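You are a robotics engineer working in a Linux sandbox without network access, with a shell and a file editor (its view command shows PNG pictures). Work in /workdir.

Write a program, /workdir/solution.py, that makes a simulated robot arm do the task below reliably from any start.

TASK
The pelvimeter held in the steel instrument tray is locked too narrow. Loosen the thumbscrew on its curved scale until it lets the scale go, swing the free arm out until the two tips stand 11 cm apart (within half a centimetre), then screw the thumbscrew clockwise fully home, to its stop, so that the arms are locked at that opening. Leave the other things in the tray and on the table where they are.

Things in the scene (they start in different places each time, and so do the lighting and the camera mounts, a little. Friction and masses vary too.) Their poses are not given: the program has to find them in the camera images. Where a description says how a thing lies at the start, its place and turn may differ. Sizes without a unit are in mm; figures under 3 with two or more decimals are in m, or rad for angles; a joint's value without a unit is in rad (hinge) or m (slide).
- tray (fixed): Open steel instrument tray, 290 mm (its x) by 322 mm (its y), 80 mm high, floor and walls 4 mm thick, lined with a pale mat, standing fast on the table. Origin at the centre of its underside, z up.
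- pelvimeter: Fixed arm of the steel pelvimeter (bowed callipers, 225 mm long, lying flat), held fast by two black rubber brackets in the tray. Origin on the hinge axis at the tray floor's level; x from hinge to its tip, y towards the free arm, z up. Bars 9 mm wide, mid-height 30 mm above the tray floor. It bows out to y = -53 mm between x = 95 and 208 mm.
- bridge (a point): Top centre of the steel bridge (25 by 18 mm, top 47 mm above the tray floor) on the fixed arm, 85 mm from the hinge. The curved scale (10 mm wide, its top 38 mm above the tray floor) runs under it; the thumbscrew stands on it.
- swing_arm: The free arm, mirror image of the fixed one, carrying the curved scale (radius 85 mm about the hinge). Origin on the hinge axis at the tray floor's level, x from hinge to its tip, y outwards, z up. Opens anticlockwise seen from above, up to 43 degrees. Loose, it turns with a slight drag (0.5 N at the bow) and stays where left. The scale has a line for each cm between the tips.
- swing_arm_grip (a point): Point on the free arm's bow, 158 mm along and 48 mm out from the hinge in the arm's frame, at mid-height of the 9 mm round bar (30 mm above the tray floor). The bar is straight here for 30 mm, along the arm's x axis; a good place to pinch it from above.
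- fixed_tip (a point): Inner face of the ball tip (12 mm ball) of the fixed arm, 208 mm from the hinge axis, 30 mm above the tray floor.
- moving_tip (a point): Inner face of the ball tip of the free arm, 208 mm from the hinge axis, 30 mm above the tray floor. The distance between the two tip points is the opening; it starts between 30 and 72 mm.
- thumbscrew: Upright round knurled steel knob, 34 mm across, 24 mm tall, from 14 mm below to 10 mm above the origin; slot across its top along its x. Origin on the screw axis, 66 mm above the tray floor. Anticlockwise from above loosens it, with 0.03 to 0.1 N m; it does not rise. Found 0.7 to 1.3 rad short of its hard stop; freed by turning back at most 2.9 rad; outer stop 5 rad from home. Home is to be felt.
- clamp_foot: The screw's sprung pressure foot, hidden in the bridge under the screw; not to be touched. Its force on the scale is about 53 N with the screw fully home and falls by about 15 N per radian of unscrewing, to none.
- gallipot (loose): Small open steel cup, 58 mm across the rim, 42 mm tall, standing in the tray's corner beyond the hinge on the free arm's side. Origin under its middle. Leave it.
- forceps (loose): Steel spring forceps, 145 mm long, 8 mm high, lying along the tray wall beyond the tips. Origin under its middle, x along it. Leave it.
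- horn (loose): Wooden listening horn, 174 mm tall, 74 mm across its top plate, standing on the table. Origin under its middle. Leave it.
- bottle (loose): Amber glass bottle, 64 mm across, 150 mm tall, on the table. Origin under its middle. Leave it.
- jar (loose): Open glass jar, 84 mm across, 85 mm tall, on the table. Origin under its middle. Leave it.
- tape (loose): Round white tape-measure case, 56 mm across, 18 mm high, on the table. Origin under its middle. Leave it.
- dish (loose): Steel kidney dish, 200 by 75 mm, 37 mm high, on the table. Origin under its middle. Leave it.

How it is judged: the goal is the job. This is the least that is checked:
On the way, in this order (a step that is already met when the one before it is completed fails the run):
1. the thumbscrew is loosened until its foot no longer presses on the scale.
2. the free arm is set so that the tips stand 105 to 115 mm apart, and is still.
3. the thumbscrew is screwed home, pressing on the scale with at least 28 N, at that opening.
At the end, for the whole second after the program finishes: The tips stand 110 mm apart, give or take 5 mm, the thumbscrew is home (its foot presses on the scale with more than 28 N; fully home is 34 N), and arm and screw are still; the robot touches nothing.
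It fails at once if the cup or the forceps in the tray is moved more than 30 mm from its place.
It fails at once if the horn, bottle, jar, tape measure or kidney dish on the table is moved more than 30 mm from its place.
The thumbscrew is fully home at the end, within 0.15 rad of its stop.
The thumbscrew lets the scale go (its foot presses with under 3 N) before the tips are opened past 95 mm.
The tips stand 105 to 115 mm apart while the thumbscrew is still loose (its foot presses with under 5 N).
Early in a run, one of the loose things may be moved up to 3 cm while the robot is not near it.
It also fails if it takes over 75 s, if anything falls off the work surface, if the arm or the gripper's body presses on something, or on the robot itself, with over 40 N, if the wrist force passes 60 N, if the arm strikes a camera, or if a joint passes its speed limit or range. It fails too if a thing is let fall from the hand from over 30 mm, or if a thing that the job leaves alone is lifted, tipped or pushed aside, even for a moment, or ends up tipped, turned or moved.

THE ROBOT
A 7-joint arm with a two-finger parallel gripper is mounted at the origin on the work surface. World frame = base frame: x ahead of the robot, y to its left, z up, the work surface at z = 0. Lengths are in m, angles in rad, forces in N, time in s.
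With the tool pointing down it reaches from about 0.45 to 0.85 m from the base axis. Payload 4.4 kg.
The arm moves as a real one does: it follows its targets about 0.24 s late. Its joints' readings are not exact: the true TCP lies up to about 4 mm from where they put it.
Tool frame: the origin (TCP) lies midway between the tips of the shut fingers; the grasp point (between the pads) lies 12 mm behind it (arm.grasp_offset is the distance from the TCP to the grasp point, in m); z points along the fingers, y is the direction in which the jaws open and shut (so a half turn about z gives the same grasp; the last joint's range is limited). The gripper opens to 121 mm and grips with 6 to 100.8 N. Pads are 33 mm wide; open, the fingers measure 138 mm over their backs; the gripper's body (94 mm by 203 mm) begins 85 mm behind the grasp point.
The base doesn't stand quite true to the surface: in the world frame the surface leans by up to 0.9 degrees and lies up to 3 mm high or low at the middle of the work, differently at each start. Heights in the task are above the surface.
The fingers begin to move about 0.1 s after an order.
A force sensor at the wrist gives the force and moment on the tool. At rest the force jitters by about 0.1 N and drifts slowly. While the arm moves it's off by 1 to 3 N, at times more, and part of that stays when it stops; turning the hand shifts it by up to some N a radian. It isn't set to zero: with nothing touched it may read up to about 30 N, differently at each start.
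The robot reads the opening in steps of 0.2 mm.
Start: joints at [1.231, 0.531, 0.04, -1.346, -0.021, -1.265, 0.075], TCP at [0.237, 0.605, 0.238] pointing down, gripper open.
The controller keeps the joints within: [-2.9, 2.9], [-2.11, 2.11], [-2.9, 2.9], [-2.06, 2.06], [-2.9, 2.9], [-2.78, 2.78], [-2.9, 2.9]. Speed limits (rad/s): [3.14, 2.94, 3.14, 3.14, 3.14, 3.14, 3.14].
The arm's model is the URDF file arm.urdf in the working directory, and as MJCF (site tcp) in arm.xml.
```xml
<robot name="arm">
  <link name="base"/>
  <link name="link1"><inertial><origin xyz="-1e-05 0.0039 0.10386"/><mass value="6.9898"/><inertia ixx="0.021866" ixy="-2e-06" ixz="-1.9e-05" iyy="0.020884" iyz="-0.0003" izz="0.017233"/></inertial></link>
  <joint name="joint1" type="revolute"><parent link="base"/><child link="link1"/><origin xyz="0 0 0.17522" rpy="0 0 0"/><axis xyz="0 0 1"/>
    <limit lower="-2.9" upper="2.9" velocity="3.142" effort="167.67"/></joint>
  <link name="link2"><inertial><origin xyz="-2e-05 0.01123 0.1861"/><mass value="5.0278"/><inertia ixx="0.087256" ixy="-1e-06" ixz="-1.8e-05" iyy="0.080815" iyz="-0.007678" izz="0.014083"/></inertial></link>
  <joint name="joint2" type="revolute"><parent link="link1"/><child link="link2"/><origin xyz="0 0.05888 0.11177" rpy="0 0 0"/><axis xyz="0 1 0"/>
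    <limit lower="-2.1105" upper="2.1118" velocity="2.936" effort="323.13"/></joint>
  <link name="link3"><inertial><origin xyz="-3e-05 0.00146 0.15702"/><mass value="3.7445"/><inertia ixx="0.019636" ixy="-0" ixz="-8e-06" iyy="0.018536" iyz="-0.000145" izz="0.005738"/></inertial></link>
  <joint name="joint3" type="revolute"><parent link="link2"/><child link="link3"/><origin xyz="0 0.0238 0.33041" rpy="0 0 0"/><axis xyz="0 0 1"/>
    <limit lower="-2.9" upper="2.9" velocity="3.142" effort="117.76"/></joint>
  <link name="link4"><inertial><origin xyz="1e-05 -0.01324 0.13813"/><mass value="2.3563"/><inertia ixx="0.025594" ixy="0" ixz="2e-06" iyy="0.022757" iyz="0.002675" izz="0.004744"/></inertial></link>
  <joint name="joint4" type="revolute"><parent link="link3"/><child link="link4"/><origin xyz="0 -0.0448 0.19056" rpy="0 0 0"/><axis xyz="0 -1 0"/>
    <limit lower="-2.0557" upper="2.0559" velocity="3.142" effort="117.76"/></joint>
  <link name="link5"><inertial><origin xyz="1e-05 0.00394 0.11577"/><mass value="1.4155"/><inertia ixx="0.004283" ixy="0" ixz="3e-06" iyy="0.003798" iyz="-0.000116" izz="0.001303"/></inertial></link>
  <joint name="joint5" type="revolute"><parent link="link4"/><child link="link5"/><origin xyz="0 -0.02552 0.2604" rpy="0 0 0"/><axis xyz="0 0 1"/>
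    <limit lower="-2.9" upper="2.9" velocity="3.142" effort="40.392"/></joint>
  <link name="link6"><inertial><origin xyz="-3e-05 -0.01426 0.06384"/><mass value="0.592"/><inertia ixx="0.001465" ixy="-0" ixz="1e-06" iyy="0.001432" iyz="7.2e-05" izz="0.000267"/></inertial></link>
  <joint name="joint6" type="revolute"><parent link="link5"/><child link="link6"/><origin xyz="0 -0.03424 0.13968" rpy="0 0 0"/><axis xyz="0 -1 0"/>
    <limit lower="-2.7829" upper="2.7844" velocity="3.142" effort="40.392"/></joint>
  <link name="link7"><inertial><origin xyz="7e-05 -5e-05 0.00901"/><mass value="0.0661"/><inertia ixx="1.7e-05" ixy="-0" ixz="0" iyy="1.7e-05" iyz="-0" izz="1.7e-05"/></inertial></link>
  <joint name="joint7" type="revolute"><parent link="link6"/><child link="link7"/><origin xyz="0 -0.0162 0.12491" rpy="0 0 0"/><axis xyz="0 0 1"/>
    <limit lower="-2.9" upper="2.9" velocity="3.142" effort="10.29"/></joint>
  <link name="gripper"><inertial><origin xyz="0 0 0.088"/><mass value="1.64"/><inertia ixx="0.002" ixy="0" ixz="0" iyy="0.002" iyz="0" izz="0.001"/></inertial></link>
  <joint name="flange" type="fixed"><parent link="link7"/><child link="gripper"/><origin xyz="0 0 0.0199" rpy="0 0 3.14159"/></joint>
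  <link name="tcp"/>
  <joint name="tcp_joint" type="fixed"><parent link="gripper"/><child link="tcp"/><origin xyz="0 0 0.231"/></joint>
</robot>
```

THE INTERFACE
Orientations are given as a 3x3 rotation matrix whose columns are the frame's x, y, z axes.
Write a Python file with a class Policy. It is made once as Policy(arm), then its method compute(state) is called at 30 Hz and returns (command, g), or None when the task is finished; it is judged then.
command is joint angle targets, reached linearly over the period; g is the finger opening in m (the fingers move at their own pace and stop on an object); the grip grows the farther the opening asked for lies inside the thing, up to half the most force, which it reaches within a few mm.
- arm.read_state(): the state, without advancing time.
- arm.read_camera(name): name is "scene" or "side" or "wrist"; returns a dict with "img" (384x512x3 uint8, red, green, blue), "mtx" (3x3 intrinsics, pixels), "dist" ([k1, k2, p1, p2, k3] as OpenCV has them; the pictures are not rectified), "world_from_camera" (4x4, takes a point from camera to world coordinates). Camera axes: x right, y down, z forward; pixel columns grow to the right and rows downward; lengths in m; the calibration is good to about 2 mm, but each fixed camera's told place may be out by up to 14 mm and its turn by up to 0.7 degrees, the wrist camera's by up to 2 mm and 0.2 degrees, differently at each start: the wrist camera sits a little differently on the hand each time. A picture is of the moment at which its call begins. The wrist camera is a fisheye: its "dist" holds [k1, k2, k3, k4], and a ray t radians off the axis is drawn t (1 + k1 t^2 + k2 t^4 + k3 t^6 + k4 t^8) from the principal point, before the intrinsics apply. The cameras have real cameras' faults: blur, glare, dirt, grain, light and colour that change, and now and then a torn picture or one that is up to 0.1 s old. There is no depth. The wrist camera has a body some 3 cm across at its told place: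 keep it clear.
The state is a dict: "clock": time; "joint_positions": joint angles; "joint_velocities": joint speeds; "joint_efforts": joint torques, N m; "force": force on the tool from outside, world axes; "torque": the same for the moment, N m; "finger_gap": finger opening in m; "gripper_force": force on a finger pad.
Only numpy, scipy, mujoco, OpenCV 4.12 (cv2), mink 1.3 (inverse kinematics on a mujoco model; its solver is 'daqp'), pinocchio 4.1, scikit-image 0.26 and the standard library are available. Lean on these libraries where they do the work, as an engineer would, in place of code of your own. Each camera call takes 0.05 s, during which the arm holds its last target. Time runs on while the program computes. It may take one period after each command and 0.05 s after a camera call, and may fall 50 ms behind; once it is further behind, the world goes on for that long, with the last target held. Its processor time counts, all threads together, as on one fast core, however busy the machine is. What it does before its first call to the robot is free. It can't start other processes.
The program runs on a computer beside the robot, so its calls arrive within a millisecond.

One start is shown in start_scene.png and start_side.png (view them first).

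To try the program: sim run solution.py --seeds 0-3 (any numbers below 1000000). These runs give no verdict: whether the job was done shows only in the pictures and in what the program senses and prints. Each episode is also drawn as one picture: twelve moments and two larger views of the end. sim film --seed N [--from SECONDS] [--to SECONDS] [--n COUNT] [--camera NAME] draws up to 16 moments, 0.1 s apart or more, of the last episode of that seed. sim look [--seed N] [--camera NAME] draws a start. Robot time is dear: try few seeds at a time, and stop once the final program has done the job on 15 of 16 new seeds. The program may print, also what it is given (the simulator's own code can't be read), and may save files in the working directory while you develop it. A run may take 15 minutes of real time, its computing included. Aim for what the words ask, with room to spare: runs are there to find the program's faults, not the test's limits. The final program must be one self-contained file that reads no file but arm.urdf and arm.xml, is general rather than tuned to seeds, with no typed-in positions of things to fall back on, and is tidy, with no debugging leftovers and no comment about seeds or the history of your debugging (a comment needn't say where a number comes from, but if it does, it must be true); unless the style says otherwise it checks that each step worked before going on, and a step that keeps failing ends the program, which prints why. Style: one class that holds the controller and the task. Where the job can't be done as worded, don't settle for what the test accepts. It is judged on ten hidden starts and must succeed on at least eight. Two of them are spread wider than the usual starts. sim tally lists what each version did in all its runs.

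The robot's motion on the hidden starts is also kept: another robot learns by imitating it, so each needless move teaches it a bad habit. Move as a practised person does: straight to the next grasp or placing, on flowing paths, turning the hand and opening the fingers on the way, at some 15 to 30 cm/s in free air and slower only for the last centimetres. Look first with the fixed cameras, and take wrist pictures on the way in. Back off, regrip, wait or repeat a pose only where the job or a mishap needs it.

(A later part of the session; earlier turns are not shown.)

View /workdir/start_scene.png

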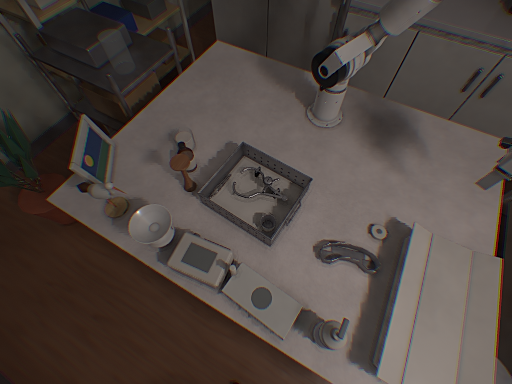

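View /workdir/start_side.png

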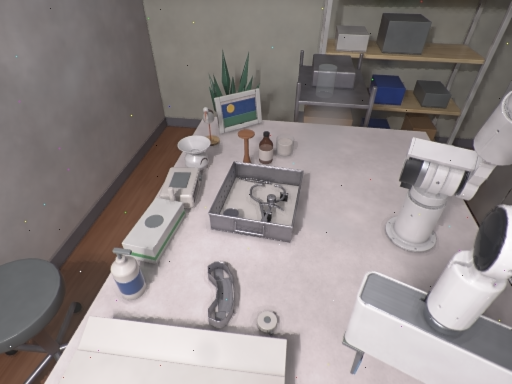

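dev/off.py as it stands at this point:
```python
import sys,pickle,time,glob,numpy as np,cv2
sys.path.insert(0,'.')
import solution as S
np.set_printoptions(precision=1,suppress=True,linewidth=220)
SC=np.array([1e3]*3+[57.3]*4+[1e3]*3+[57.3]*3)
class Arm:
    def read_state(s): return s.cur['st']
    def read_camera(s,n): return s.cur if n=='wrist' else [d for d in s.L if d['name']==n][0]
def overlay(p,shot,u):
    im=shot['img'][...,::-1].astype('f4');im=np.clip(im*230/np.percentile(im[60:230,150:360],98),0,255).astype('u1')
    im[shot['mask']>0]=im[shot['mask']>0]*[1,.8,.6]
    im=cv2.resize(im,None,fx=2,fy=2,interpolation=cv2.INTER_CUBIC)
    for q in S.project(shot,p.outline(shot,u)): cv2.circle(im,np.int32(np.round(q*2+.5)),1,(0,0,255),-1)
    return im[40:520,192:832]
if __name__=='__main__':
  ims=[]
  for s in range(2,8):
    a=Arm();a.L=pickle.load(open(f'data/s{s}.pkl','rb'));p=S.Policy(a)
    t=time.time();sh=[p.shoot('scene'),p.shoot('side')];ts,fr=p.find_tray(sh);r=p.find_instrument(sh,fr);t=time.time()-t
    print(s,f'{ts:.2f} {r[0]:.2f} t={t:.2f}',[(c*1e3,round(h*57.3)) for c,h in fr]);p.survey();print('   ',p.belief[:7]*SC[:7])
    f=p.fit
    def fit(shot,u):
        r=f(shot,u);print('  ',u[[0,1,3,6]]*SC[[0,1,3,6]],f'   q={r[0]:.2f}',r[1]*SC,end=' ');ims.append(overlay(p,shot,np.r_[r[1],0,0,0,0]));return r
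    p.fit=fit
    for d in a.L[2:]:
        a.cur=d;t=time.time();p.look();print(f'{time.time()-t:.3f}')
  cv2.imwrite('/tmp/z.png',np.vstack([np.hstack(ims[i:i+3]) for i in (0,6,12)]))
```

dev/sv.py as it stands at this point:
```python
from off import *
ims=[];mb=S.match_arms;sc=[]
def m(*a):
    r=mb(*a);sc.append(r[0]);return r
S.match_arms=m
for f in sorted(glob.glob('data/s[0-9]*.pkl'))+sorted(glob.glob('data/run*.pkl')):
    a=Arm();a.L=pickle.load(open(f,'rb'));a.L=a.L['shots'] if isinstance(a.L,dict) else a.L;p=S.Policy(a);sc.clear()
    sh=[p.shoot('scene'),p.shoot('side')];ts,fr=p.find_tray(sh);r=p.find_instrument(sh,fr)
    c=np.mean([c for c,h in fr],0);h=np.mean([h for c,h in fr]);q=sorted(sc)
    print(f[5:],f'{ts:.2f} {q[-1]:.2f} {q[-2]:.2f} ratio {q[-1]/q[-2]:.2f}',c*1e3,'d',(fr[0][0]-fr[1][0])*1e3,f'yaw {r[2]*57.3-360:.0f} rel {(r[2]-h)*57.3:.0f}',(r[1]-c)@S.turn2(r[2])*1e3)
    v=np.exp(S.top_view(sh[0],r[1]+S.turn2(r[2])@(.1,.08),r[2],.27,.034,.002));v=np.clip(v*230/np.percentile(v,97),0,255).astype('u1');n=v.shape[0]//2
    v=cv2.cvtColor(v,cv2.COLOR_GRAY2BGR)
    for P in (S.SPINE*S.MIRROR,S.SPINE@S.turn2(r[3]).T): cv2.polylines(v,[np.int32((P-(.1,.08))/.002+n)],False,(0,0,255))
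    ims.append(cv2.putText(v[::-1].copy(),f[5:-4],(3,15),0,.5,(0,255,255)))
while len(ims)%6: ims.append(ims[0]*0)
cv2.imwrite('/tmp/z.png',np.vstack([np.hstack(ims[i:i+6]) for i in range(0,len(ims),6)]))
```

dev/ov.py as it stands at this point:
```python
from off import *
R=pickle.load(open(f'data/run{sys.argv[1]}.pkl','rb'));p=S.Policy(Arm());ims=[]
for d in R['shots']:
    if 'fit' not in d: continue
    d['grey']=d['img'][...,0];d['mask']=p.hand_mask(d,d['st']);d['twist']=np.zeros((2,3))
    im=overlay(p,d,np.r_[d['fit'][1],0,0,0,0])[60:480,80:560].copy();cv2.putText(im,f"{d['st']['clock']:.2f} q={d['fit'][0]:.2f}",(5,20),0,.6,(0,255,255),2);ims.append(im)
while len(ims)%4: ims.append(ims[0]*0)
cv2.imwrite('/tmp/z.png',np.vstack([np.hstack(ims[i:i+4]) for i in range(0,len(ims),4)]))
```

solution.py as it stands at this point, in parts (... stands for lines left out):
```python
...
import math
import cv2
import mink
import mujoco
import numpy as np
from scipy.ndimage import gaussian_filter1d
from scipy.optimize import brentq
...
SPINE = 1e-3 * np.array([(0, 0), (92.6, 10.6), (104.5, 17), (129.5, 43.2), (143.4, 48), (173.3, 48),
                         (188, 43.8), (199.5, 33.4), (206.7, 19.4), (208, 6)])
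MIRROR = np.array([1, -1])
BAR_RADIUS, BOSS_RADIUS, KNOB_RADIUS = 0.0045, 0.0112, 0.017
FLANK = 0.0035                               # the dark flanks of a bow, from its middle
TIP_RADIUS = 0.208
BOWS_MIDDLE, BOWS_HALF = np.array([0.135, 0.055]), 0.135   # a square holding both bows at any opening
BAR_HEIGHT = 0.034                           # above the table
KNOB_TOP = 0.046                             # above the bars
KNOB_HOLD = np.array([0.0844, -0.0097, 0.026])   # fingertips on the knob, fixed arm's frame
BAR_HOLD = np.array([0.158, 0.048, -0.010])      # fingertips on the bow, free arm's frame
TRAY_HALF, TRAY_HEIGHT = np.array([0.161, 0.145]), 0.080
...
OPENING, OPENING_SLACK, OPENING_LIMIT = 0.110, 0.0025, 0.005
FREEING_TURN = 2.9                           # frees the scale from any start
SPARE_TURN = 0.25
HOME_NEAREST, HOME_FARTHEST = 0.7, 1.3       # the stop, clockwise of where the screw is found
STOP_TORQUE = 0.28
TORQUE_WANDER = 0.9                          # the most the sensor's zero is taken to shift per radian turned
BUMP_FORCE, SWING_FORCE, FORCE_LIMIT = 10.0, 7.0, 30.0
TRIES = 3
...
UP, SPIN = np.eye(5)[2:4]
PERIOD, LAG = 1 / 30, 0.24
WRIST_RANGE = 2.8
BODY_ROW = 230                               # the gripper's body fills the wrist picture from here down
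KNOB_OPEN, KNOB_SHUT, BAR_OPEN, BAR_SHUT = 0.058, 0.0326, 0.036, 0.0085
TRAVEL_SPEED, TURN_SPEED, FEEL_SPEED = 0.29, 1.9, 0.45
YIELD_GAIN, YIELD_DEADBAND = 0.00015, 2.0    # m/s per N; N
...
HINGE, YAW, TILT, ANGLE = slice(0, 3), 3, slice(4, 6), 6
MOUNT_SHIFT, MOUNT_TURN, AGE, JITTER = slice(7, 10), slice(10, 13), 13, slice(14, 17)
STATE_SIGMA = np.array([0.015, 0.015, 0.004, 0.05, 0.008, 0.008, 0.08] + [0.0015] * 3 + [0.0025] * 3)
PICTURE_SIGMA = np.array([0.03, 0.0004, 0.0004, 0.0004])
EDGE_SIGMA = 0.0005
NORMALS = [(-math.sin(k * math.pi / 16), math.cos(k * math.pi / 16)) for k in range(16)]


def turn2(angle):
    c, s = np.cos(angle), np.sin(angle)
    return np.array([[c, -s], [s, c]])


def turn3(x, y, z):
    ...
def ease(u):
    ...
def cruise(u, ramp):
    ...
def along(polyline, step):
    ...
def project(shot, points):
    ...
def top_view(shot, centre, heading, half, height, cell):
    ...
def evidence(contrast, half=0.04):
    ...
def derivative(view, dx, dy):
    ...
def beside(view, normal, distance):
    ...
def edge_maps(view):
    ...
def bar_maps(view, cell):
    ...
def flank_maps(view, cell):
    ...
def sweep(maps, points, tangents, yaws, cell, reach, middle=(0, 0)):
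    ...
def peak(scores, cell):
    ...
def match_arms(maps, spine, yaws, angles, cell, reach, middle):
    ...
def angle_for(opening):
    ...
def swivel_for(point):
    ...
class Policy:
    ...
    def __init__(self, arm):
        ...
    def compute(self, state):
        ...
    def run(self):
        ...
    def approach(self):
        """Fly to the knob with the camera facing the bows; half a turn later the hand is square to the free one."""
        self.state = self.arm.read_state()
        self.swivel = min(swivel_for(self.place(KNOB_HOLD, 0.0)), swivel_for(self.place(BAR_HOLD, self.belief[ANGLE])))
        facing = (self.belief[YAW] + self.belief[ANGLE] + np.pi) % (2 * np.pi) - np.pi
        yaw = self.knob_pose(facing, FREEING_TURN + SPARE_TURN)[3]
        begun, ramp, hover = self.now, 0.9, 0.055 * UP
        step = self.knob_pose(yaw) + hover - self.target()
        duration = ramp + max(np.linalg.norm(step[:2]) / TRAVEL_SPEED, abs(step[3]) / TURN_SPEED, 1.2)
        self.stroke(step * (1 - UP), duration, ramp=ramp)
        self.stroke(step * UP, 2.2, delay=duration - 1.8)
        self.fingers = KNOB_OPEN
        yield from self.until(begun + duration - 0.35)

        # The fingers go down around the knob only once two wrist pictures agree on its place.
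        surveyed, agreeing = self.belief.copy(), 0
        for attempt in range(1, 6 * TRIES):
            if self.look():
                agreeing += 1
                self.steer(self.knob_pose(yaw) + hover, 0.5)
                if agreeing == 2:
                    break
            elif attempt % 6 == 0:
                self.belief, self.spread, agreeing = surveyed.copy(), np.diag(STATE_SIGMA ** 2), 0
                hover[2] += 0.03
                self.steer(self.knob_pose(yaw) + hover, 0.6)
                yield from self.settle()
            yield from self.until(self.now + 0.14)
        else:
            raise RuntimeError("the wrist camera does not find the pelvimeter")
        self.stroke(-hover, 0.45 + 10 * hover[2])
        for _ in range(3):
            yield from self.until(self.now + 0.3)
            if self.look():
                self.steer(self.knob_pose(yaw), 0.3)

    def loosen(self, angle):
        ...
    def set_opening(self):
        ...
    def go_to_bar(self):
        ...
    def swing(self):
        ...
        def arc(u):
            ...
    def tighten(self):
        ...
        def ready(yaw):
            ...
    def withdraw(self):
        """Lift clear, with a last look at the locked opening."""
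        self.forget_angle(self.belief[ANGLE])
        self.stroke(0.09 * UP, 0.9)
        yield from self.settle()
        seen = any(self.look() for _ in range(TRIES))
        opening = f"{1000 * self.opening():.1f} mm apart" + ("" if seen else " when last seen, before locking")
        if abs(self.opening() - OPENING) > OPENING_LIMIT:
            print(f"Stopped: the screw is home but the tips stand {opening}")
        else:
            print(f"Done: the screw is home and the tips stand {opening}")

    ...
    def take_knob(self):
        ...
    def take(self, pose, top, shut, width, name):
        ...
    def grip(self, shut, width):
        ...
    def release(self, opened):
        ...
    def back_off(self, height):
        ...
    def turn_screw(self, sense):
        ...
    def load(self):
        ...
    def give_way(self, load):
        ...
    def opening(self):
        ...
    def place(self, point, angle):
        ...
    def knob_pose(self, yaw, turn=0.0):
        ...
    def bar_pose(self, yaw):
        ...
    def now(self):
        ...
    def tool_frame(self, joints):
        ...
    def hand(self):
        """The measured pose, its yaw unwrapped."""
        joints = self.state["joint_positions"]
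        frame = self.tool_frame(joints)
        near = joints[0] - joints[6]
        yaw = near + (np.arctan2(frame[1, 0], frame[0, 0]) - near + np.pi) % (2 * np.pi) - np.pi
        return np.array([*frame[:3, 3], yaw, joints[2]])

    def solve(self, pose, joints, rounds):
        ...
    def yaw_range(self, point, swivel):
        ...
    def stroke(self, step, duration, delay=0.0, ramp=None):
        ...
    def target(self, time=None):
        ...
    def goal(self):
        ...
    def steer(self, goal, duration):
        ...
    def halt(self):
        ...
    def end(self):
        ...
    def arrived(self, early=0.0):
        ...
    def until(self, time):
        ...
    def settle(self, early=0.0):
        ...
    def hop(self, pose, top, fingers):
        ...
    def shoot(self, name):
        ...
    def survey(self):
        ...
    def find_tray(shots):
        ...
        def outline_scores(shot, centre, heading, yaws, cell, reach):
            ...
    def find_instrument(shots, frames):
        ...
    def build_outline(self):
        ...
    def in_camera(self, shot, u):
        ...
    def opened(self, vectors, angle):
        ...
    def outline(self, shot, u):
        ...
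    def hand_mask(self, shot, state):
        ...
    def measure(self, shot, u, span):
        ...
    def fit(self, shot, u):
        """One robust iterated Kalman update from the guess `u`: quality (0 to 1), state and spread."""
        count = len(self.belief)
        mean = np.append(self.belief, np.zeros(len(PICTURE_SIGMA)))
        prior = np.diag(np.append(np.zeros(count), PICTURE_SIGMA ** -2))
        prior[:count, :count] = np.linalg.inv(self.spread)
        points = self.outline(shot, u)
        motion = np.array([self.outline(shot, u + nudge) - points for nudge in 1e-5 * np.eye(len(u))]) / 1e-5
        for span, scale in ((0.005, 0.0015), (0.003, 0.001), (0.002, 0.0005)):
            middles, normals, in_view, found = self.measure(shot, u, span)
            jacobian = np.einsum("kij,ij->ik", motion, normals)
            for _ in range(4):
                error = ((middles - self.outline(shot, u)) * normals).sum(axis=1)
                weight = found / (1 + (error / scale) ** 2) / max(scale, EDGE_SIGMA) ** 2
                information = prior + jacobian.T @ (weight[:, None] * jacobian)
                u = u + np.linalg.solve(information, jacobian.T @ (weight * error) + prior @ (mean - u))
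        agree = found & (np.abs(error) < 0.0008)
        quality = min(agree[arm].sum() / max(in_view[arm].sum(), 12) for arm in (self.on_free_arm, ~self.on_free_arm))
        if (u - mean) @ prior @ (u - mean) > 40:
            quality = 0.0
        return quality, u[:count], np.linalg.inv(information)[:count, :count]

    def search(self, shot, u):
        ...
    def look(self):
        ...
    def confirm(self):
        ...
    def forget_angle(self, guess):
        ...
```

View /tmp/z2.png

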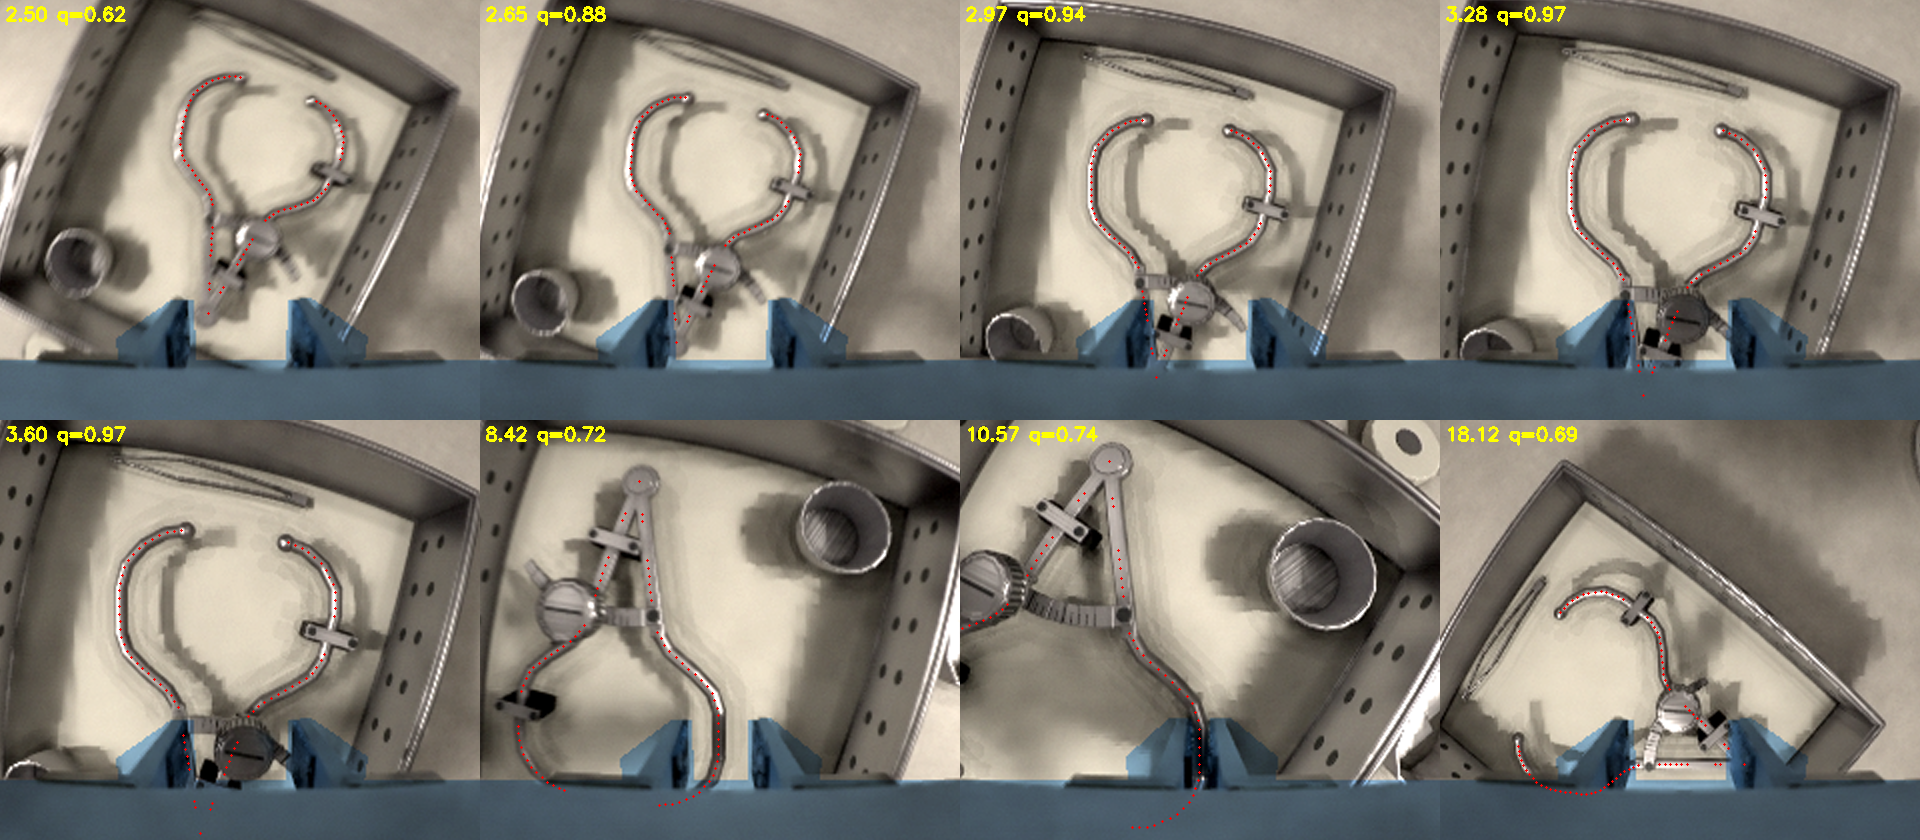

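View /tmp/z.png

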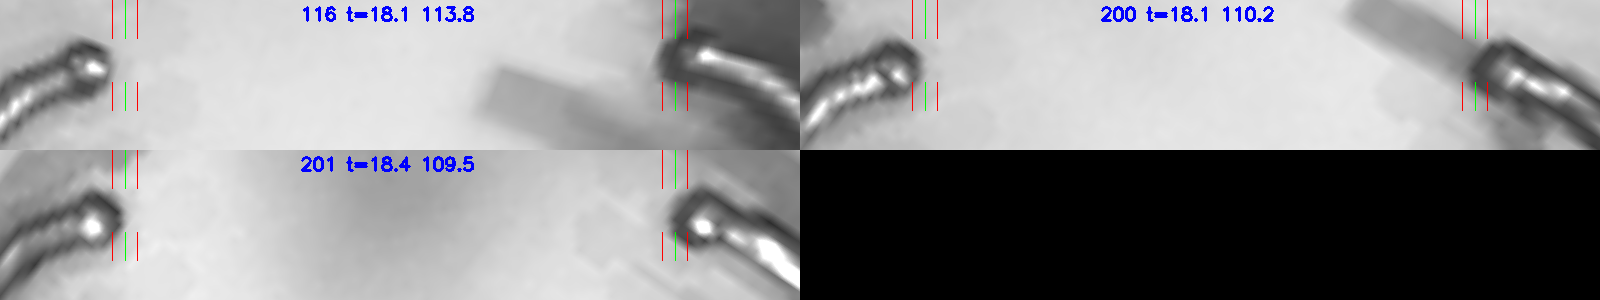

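```bash
cd /workdir; python - <<'E'
s=open('solution.py').read()
def rep(a,b):
    global s
    assert s.count(a)==1,a
    s=s.replace(a,b)
rep("""        quality = min(agree[arm].sum() / max(in_view[arm].sum(), 12) for arm in (self.on_free_arm, ~self.on_free_arm))
""","""        quality = min(agree[part].sum() / max(in_view[part].sum(), 10)
                      for part in (self.on_free_arm & self.on_bow, ~self.on_free_arm))
""")
rep('''        """Lift clear, with a last look at the locked opening."""
        self.forget_angle(self.belief[ANGLE])
        self.stroke(0.09 * UP, 0.9)
''','''        """Lift clear, turning no more than it takes to see both bows for a last look at the locked opening."""
        self.forget_angle(self.belief[ANGLE])
        aside = wrap(self.belief[YAW] + self.belief[ANGLE] / 2 - self.goal()[3])
        turn = aside - np.clip(aside, -0.6, 0.6)
        self.stroke(0.09 * UP + turn * SPIN, max(0.9, abs(turn)))
''')
rep("facing = (self.belief[YAW] + self.belief[ANGLE] + np.pi) % (2 * np.pi) - np.pi\n        yaw = self.knob_pose(facing, ","yaw = self.knob_pose(wrap(self.belief[YAW] + self.belief[ANGLE]), ")
rep("near + (np.arctan2(frame[1, 0], frame[0, 0]) - near + np.pi) % (2 * np.pi) - np.pi","near + wrap(np.arctan2(frame[1, 0], frame[0, 0]) - near)")
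rep("def turn2(angle):","def wrap(angle):\n    return (angle + np.pi) % (2 * np.pi) - np.pi\n\n\ndef turn2(angle):")
open('solution.py','w').write(s)
E
cat > dev/replay.py <<'E'
from off import *
for f in sorted(glob.glob('data/run*.pkl')):
    R=pickle.load(open(f,'rb'));A=Arm();p=S.Policy(A);W=[d for d in R['shots'] if 'fit' in d];f0=p.fit;Q=[]
    def fit(*a):
        r=f0(*a);Q.append(r[0]);return r
    p.fit=fit
    def go(d,dth=0,lock=True):
        A.cur=d;p.belief=d['belief'].copy();p.spread=d['spread'].copy();p.belief[6]+=dth;p.locked_on=lock;ok=p.look()
        if not ok: ok=p.look()
        return ok
    qs=[]
    for d in W: Q.clear();go(d);qs.append(f"{d['fit'][0]:.2f}>{Q[0]:.2f}")
    print(f[5:],*qs)
    d=[d for d in W if d['belief'][6]>.45][0]
    print('     ',[f"{p.opening()*1e3:.1f}" if go(d,x) else '-' for x in (-.15,-.08,-.05,-.035,-.02,0,.02,.035,.05,.08,.15)])
E
OMP_NUM_THREADS=1 python dev/replay.py
```

```text
run100.pkl 0.23>0.06 0.74>0.81 0.85>0.85 0.97>1.00 1.00>1.00 1.00>1.00 0.87>0.87 0.85>0.85 0.93>0.93
      ['109.2', '97.9', '109.2', '109.2', '109.2', '109.2', '109.3', '109.3', '109.3', '109.3', '109.3']
run116.pkl 0.62>0.00 0.88>0.88 0.94>0.96 0.97>0.97 0.97>0.97 0.72>0.72 0.74>0.74 0.69>0.40
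      ['108.6', '108.6', '108.0', '108.3', '108.6', '108.4', '108.5', '108.7', '108.5', '108.8', '108.8']
run119.pkl 0.23>0.10 0.87>0.16 1.00>1.00 0.88>0.88 0.88>0.88 1.00>1.00 0.79>0.86 0.85>0.85 0.81>0.81
      ['108.9', '108.9', '108.9', '108.9', '108.9', '108.9', '109.0', '109.0', '109.0', '109.0', '109.0']
run123.pkl 0.42>0.22 0.83>0.12 0.96>0.96 0.96>0.96 0.96>0.96 1.00>1.00 0.42>0.42 0.77>0.79 0.70>0.70 0.31>0.00 0.42>0.00 0.78>0.96
      ['110.6', '110.6', '110.7', '110.6', '110.6', '110.7', '110.7', '110.7', '110.7', '110.7', '110.7']
run2.pkl 0.39>0.11 0.72>0.16 0.83>0.83 0.85>0.85 0.84>0.84 0.90>0.90 0.93>0.93 0.79>0.79 0.89>0.89
      ['109.4', '109.5', '109.6', '109.6', '109.6', '109.6', '109.5', '109.5', '109.5', '109.6', '109.6']
run200.pkl 0.72>0.26 0.58>0.58 0.76>0.72 0.69>0.69 0.88>0.88 0.68>0.68 0.77>0.87 0.67>0.82 0.74>0.74
      ['108.6', '108.7', '108.7', '109.3', '109.4', '108.7', '109.4', '109.4', '109.4', '108.8', '108.8']
run201.pkl 0.54>0.34 0.67>0.19 0.85>0.85 0.89>0.89 1.00>1.00 1.00>1.00 0.90>0.90 0.82>0.82 0.81>0.81
      ['109.1', '109.1', '109.2', '109.2', '109.2', '109.2', '109.2', '109.2', '109.2', '109.2', '109.2']
run5.pkl 0.46>0.19 0.33>0.14 0.63>0.13 0.56>0.56 0.69>0.69 0.89>1.00 0.84>0.84 0.72>0.72 0.58>0.00 0.53>0.00 0.79>0.50 0.74>0.74 0.82>0.82 0.67>0.67 0.08>0.00 0.00>0.00 0.81>0.87
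      ['109.3', '109.4', '109.4', '109.0', '109.4', '109.4', '109.4', '109.4', '109.9', '109.4', '109.4']
```

```bash
cd /workdir; sim run solution.py --seeds 1000-1007
```

```text
seed 1000: ran (19.02 s, 0.1 s of it while the program computed)
  peaks (forces smoothed over 0.04 s; joint_speed as a share of its limit): {'wrist_N': 15.87, 'joint_speed': 0.6}
  printed:
    Done: the screw is home and the tips stand 109.3 mm apart
seed 1001: ran (19.29 s, 0.07 s of it while the program computed)
  peaks (forces smoothed over 0.04 s; joint_speed as a share of its limit): {'wrist_N': 11.28, 'joint_speed': 0.6}
  printed:
    Done: the screw is home and the tips stand 110.7 mm apart
seed 1002: ran (19.67 s, 0.08 s of it while the program computed)
  peaks (forces smoothed over 0.04 s; joint_speed as a share of its limit): {'wrist_N': 12.17, 'joint_speed': 0.6}
  printed:
    Done: the screw is home and the tips stand 110.6 mm apart
seed 1003: ran (19.67 s, 0.09 s of it while the program computed)
  peaks (forces smoothed over 0.04 s; joint_speed as a share of its limit): {'wrist_N': 12.84, 'joint_speed': 0.6}
  printed:
    Done: the screw is home and the tips stand 109.9 mm apart
seed 1004: ran (19.78 s, 0.07 s of it while the program computed)
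  peaks (forces smoothed over 0.04 s; joint_speed as a share of its limit): {'wrist_N': 12.59, 'joint_speed': 0.6}
  printed:
    Done: the screw is home and the tips stand 110.6 mm apart
seed 1005: ran (20.01 s, 0.06 s of it while the program computed)
  peaks (forces smoothed over 0.04 s; joint_speed as a share of its limit): {'wrist_N': 14.03, 'joint_speed': 0.6}
  printed:
    Done: the screw is home and the tips stand 109.7 mm apart
seed 1006: ran (19.12 s, 0.07 s of it while the program computed)
  peaks (forces smoothed over 0.04 s; joint_speed as a share of its limit): {'wrist_N': 14.35, 'joint_speed': 0.6}
  printed:
    Done: the screw is home and the tips stand 109.3 mm apart
seed 1007: ran (19.84 s, 0.09 s of it while the program computed)
  peaks (forces smoothed over 0.04 s; joint_speed as a share of its limit): {'wrist_N': 16.75, 'joint_speed': 0.6}
  printed:
    Done: the screw is home and the tips stand 109.4 mm apart
seed 1000 drawn, picture: /workdir/pics/film_49_1000.png
seed 1001 drawn, picture: /workdir/pics/film_49_1001.png
seed 1002 drawn, picture: /workdir/pics/film_49_1002.png
seed 1003 drawn, picture: /workdir/pics/film_49_1003.png
seed 1004 drawn, picture: /workdir/pics/film_49_1004.png
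seed 1005 drawn, picture: /workdir/pics/film_49_1005.png
seed 1006 drawn, picture: /workdir/pics/film_49_1006.png
seed 1007 drawn, picture: /workdir/pics/film_49_1007.png
8 run
```

```bash
cd /workdir; cat > dev/sheet.py <<'E'
import sys,glob,cv2,numpy as np
ims=[]
for s in sys.argv[1:]:
    im=cv2.imread(sorted(glob.glob(f'pics/film_*_{s}.png'))[-1])
    a=cv2.resize(im[0:225,0:300],(400,300));b=cv2.resize(im[450:675,900:1200],(400,300));c=cv2.resize(im[790:940,200:400],(400,300),interpolation=cv2.INTER_CUBIC)
    ims.append(cv2.putText(np.hstack([a[30:,:330],b[30:,:330],c[30:,35:365]]),s,(5,20),0,.7,(0,255,255),2))
cv2.imwrite('/tmp/z.png',np.vstack([np.hstack(ims[i:i+2]) for i in range(0,len(ims),2)]))
E
python dev/sheet.py $(seq 1000 1007); sim film --seed 1007 --from 6.5 --to 13.5 --n 16 --camera side
```

View /tmp/z.png

```text
picture: /workdir/pics/part_0_1007.png
```

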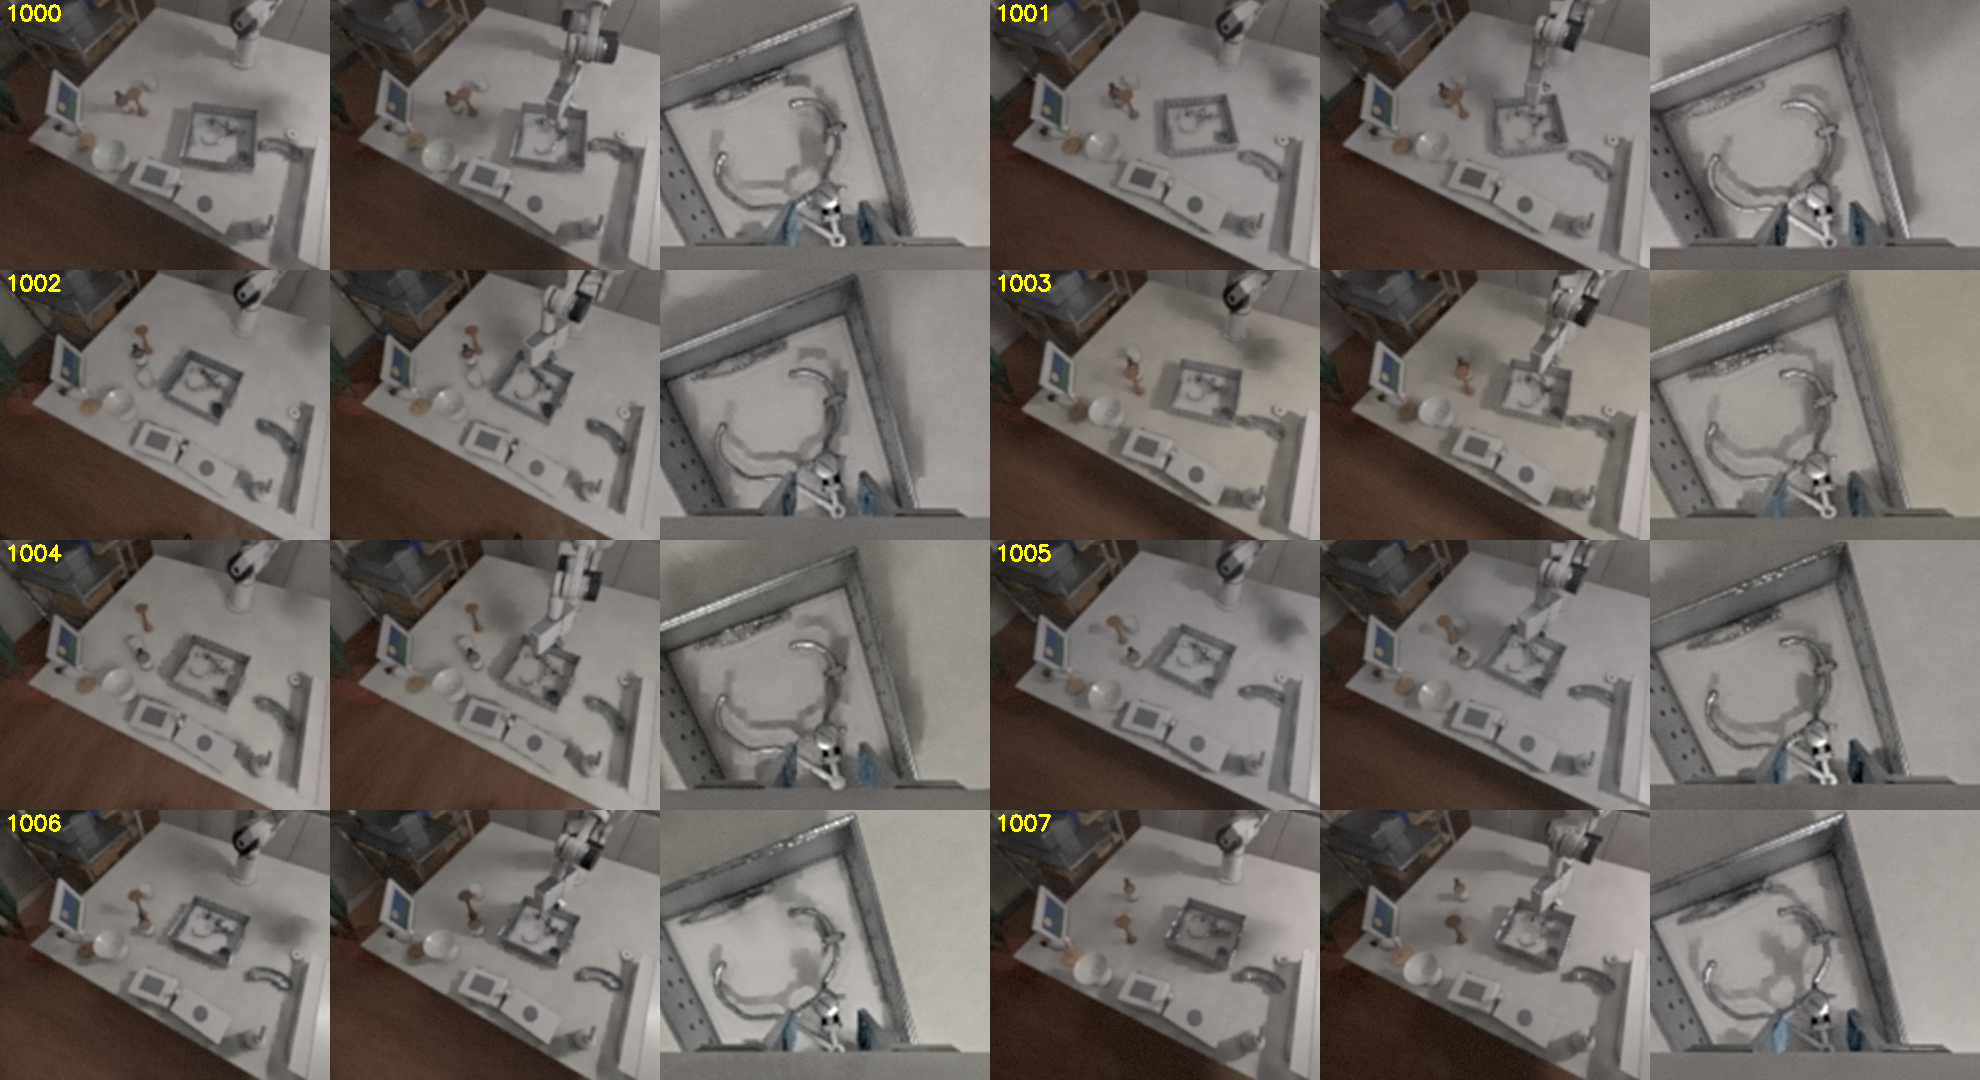

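View /workdir/pics/part_0_1007.png

```bash
cd /workdir; sim run solution.py --seeds 1008-1015 | grep -v drawn; python dev/sheet.py $(seq 1008 1015)
```

View /tmp/z.png

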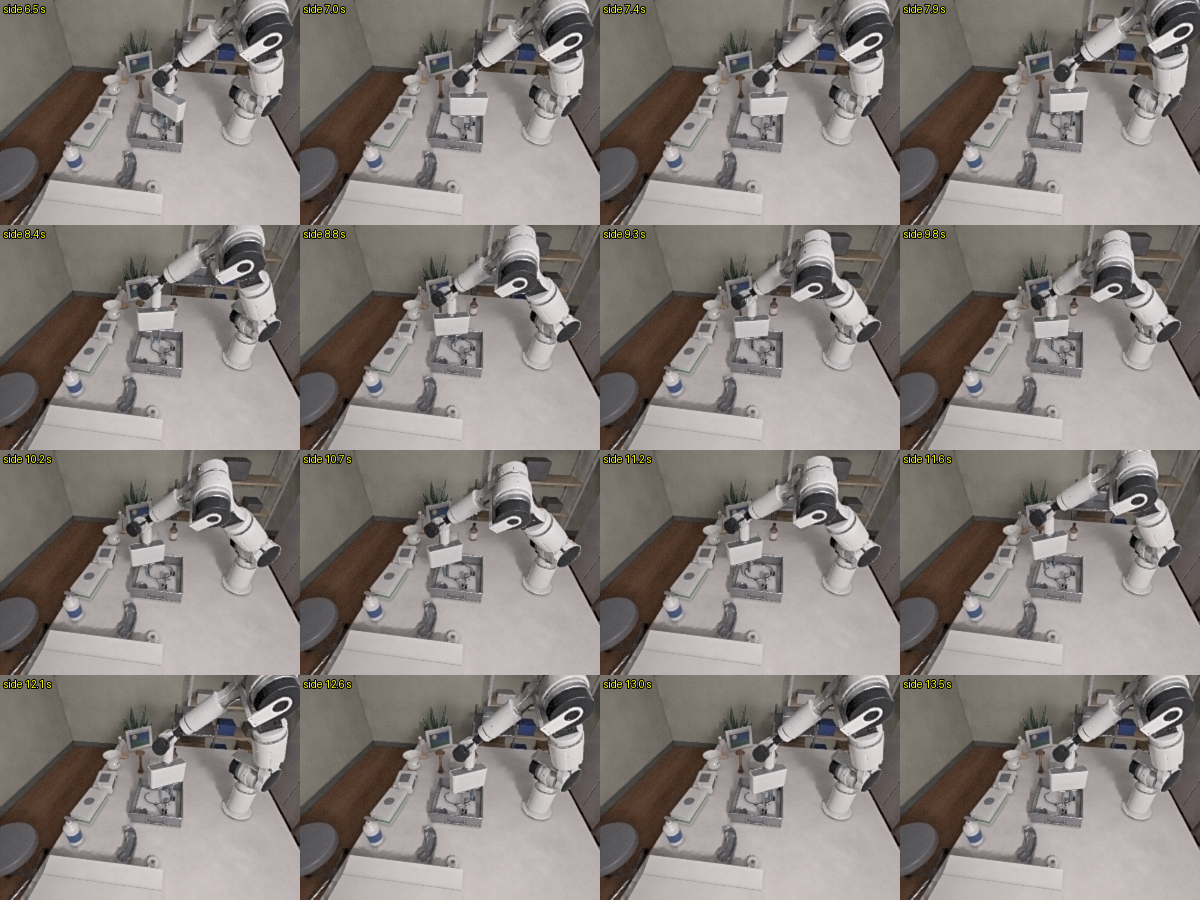

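```text
seed 1008: ran (19.75 s, 0.07 s of it while the program computed)
  peaks (forces smoothed over 0.04 s; joint_speed as a share of its limit): {'wrist_N': 11.93, 'joint_speed': 0.6}
  printed:
    Done: the screw is home and the tips stand 110.0 mm apart
seed 1009: ran (19.19 s, 0.07 s of it while the program computed)
  peaks (forces smoothed over 0.04 s; joint_speed as a share of its limit): {'wrist_N': 12.6, 'joint_speed': 0.6}
  printed:
    Done: the screw is home and the tips stand 110.4 mm apart
seed 1010: ran (19.66 s, 0.07 s of it while the program computed)
  peaks (forces smoothed over 0.04 s; joint_speed as a share of its limit): {'wrist_N': 12.94, 'joint_speed': 0.6}
  printed:
    Done: the screw is home and the tips stand 110.4 mm apart
seed 1011: ran (19.14 s, 0.09 s of it while the program computed)
  peaks (forces smoothed over 0.04 s; joint_speed as a share of its limit): {'wrist_N': 10.67, 'joint_speed': 0.6}
  printed:
    Done: the screw is home and the tips stand 108.8 mm apart
seed 1012: ran (19.65 s)
  peaks (forces smoothed over 0.04 s; joint_speed as a share of its limit): {'wrist_N': 12.85, 'joint_speed': 0.61}
  printed:
    Done: the screw is home and the tips stand 109.7 mm apart
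seed 1013: ran (19.16 s, 0.06 s of it while the program computed)
  peaks (forces smoothed over 0.04 s; joint_speed as a share of its limit): {'wrist_N': 11.13, 'joint_speed': 0.6}
  printed:
    Done: the screw is home and the tips stand 109.4 mm apart
seed 1014: ran (18.87 s, 0.06 s of it while the program computed)
  peaks (forces smoothed over 0.04 s; joint_speed as a share of its limit): {'wrist_N': 11.65, 'joint_speed': 0.6}
  printed:
    Done: the screw is home and the tips stand 111.1 mm apart
seed 1015: ran (18.89 s, 0.09 s of it while the program computed)
  peaks (forces smoothed over 0.04 s; joint_speed as a share of its limit): {'wrist_N': 12.38, 'joint_speed': 0.61}
  printed:
    Done: the screw is home and the tips stand 109.1 mm apart
8 run
```

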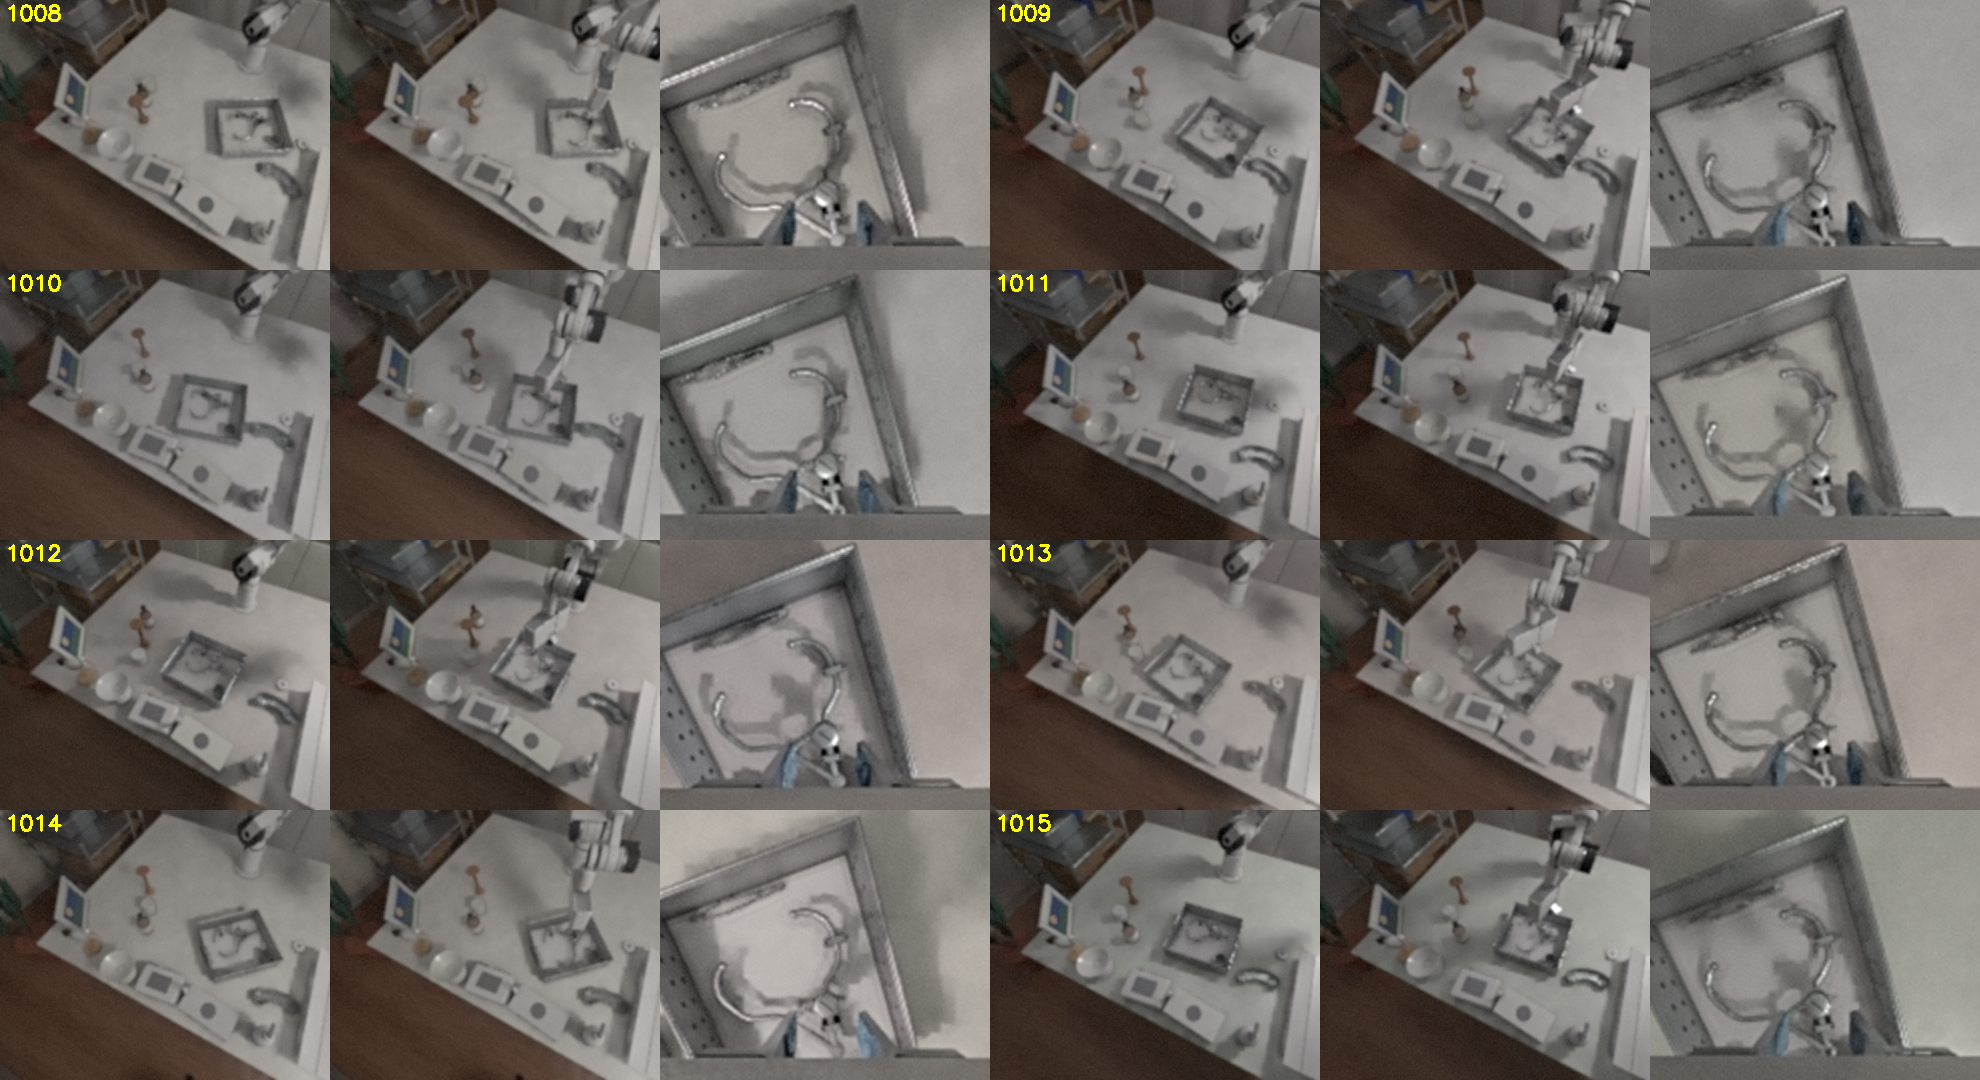

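```bash
cd /workdir; sim tally | tail -30; grep -n -i "seed\|print(\|open(" solution.py; awk 'length>120' solution.py; wc -l solution.py; rm -rf __pycache__ dev/__pycache__
```

```text
version 1, dev/probe0.py: 2 runs, on seeds 0-1; peak wrist force 0 N, highest fall 0 mm, largest shift of a thing to be left alone 0 mm
version 2, dev/probe1.py: 6 runs, on seeds 2-7; peak wrist force 1 N, highest fall 0 mm, largest shift of a thing to be left alone 0 mm
version 3, dev/traced.py: 1 runs, on seeds 5; peak wrist force 17 N, highest fall 0 mm, largest shift of a thing to be left alone 0 mm
version 4, dev/probe0.py: 24 runs, on seeds 100-123; peak wrist force 0 N, highest fall 0 mm, largest shift of a thing to be left alone 0 mm
version 5, dev/traced.py: 1 runs, on seeds 123; peak wrist force 10 N, highest fall 0 mm, largest shift of a thing to be left alone 0 mm
version 6, dev/traced.py: 4 runs, on seeds 2,100,116,119; peak wrist force 15 N, highest fall 0 mm, largest shift of a thing to be left alone 0 mm
version 7, dev/traced.py: 3 runs, on seeds 116,200-201; peak wrist force 14 N, highest fall 0 mm, largest shift of a thing to be left alone 0 mm
version 8, solution.py as it stands: 16 runs, on seeds 1000-1015; peak wrist force 17 N, highest fall 0 mm, largest shift of a thing to be left alone 0 mm
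240:            print("Stopped: the fixed cameras do not find the tray with the pelvimeter")
248:            print(f"Stopped: {fault}")
381:            print(f"Stopped: the screw is home but the tips stand {opening}")
383:            print(f"Done: the screw is home and the tips stand {opening}")
527:        seed = np.array([bearing - 0.7 * swivel, 0.55 - 0.25 * swivel, swivel, -1.8, -0.85 * swivel, -0.85, 0.0])
528:        middle = yaw + self.solve(np.array([*point, yaw, swivel]), seed, 4)[6]
800 solution.py
```

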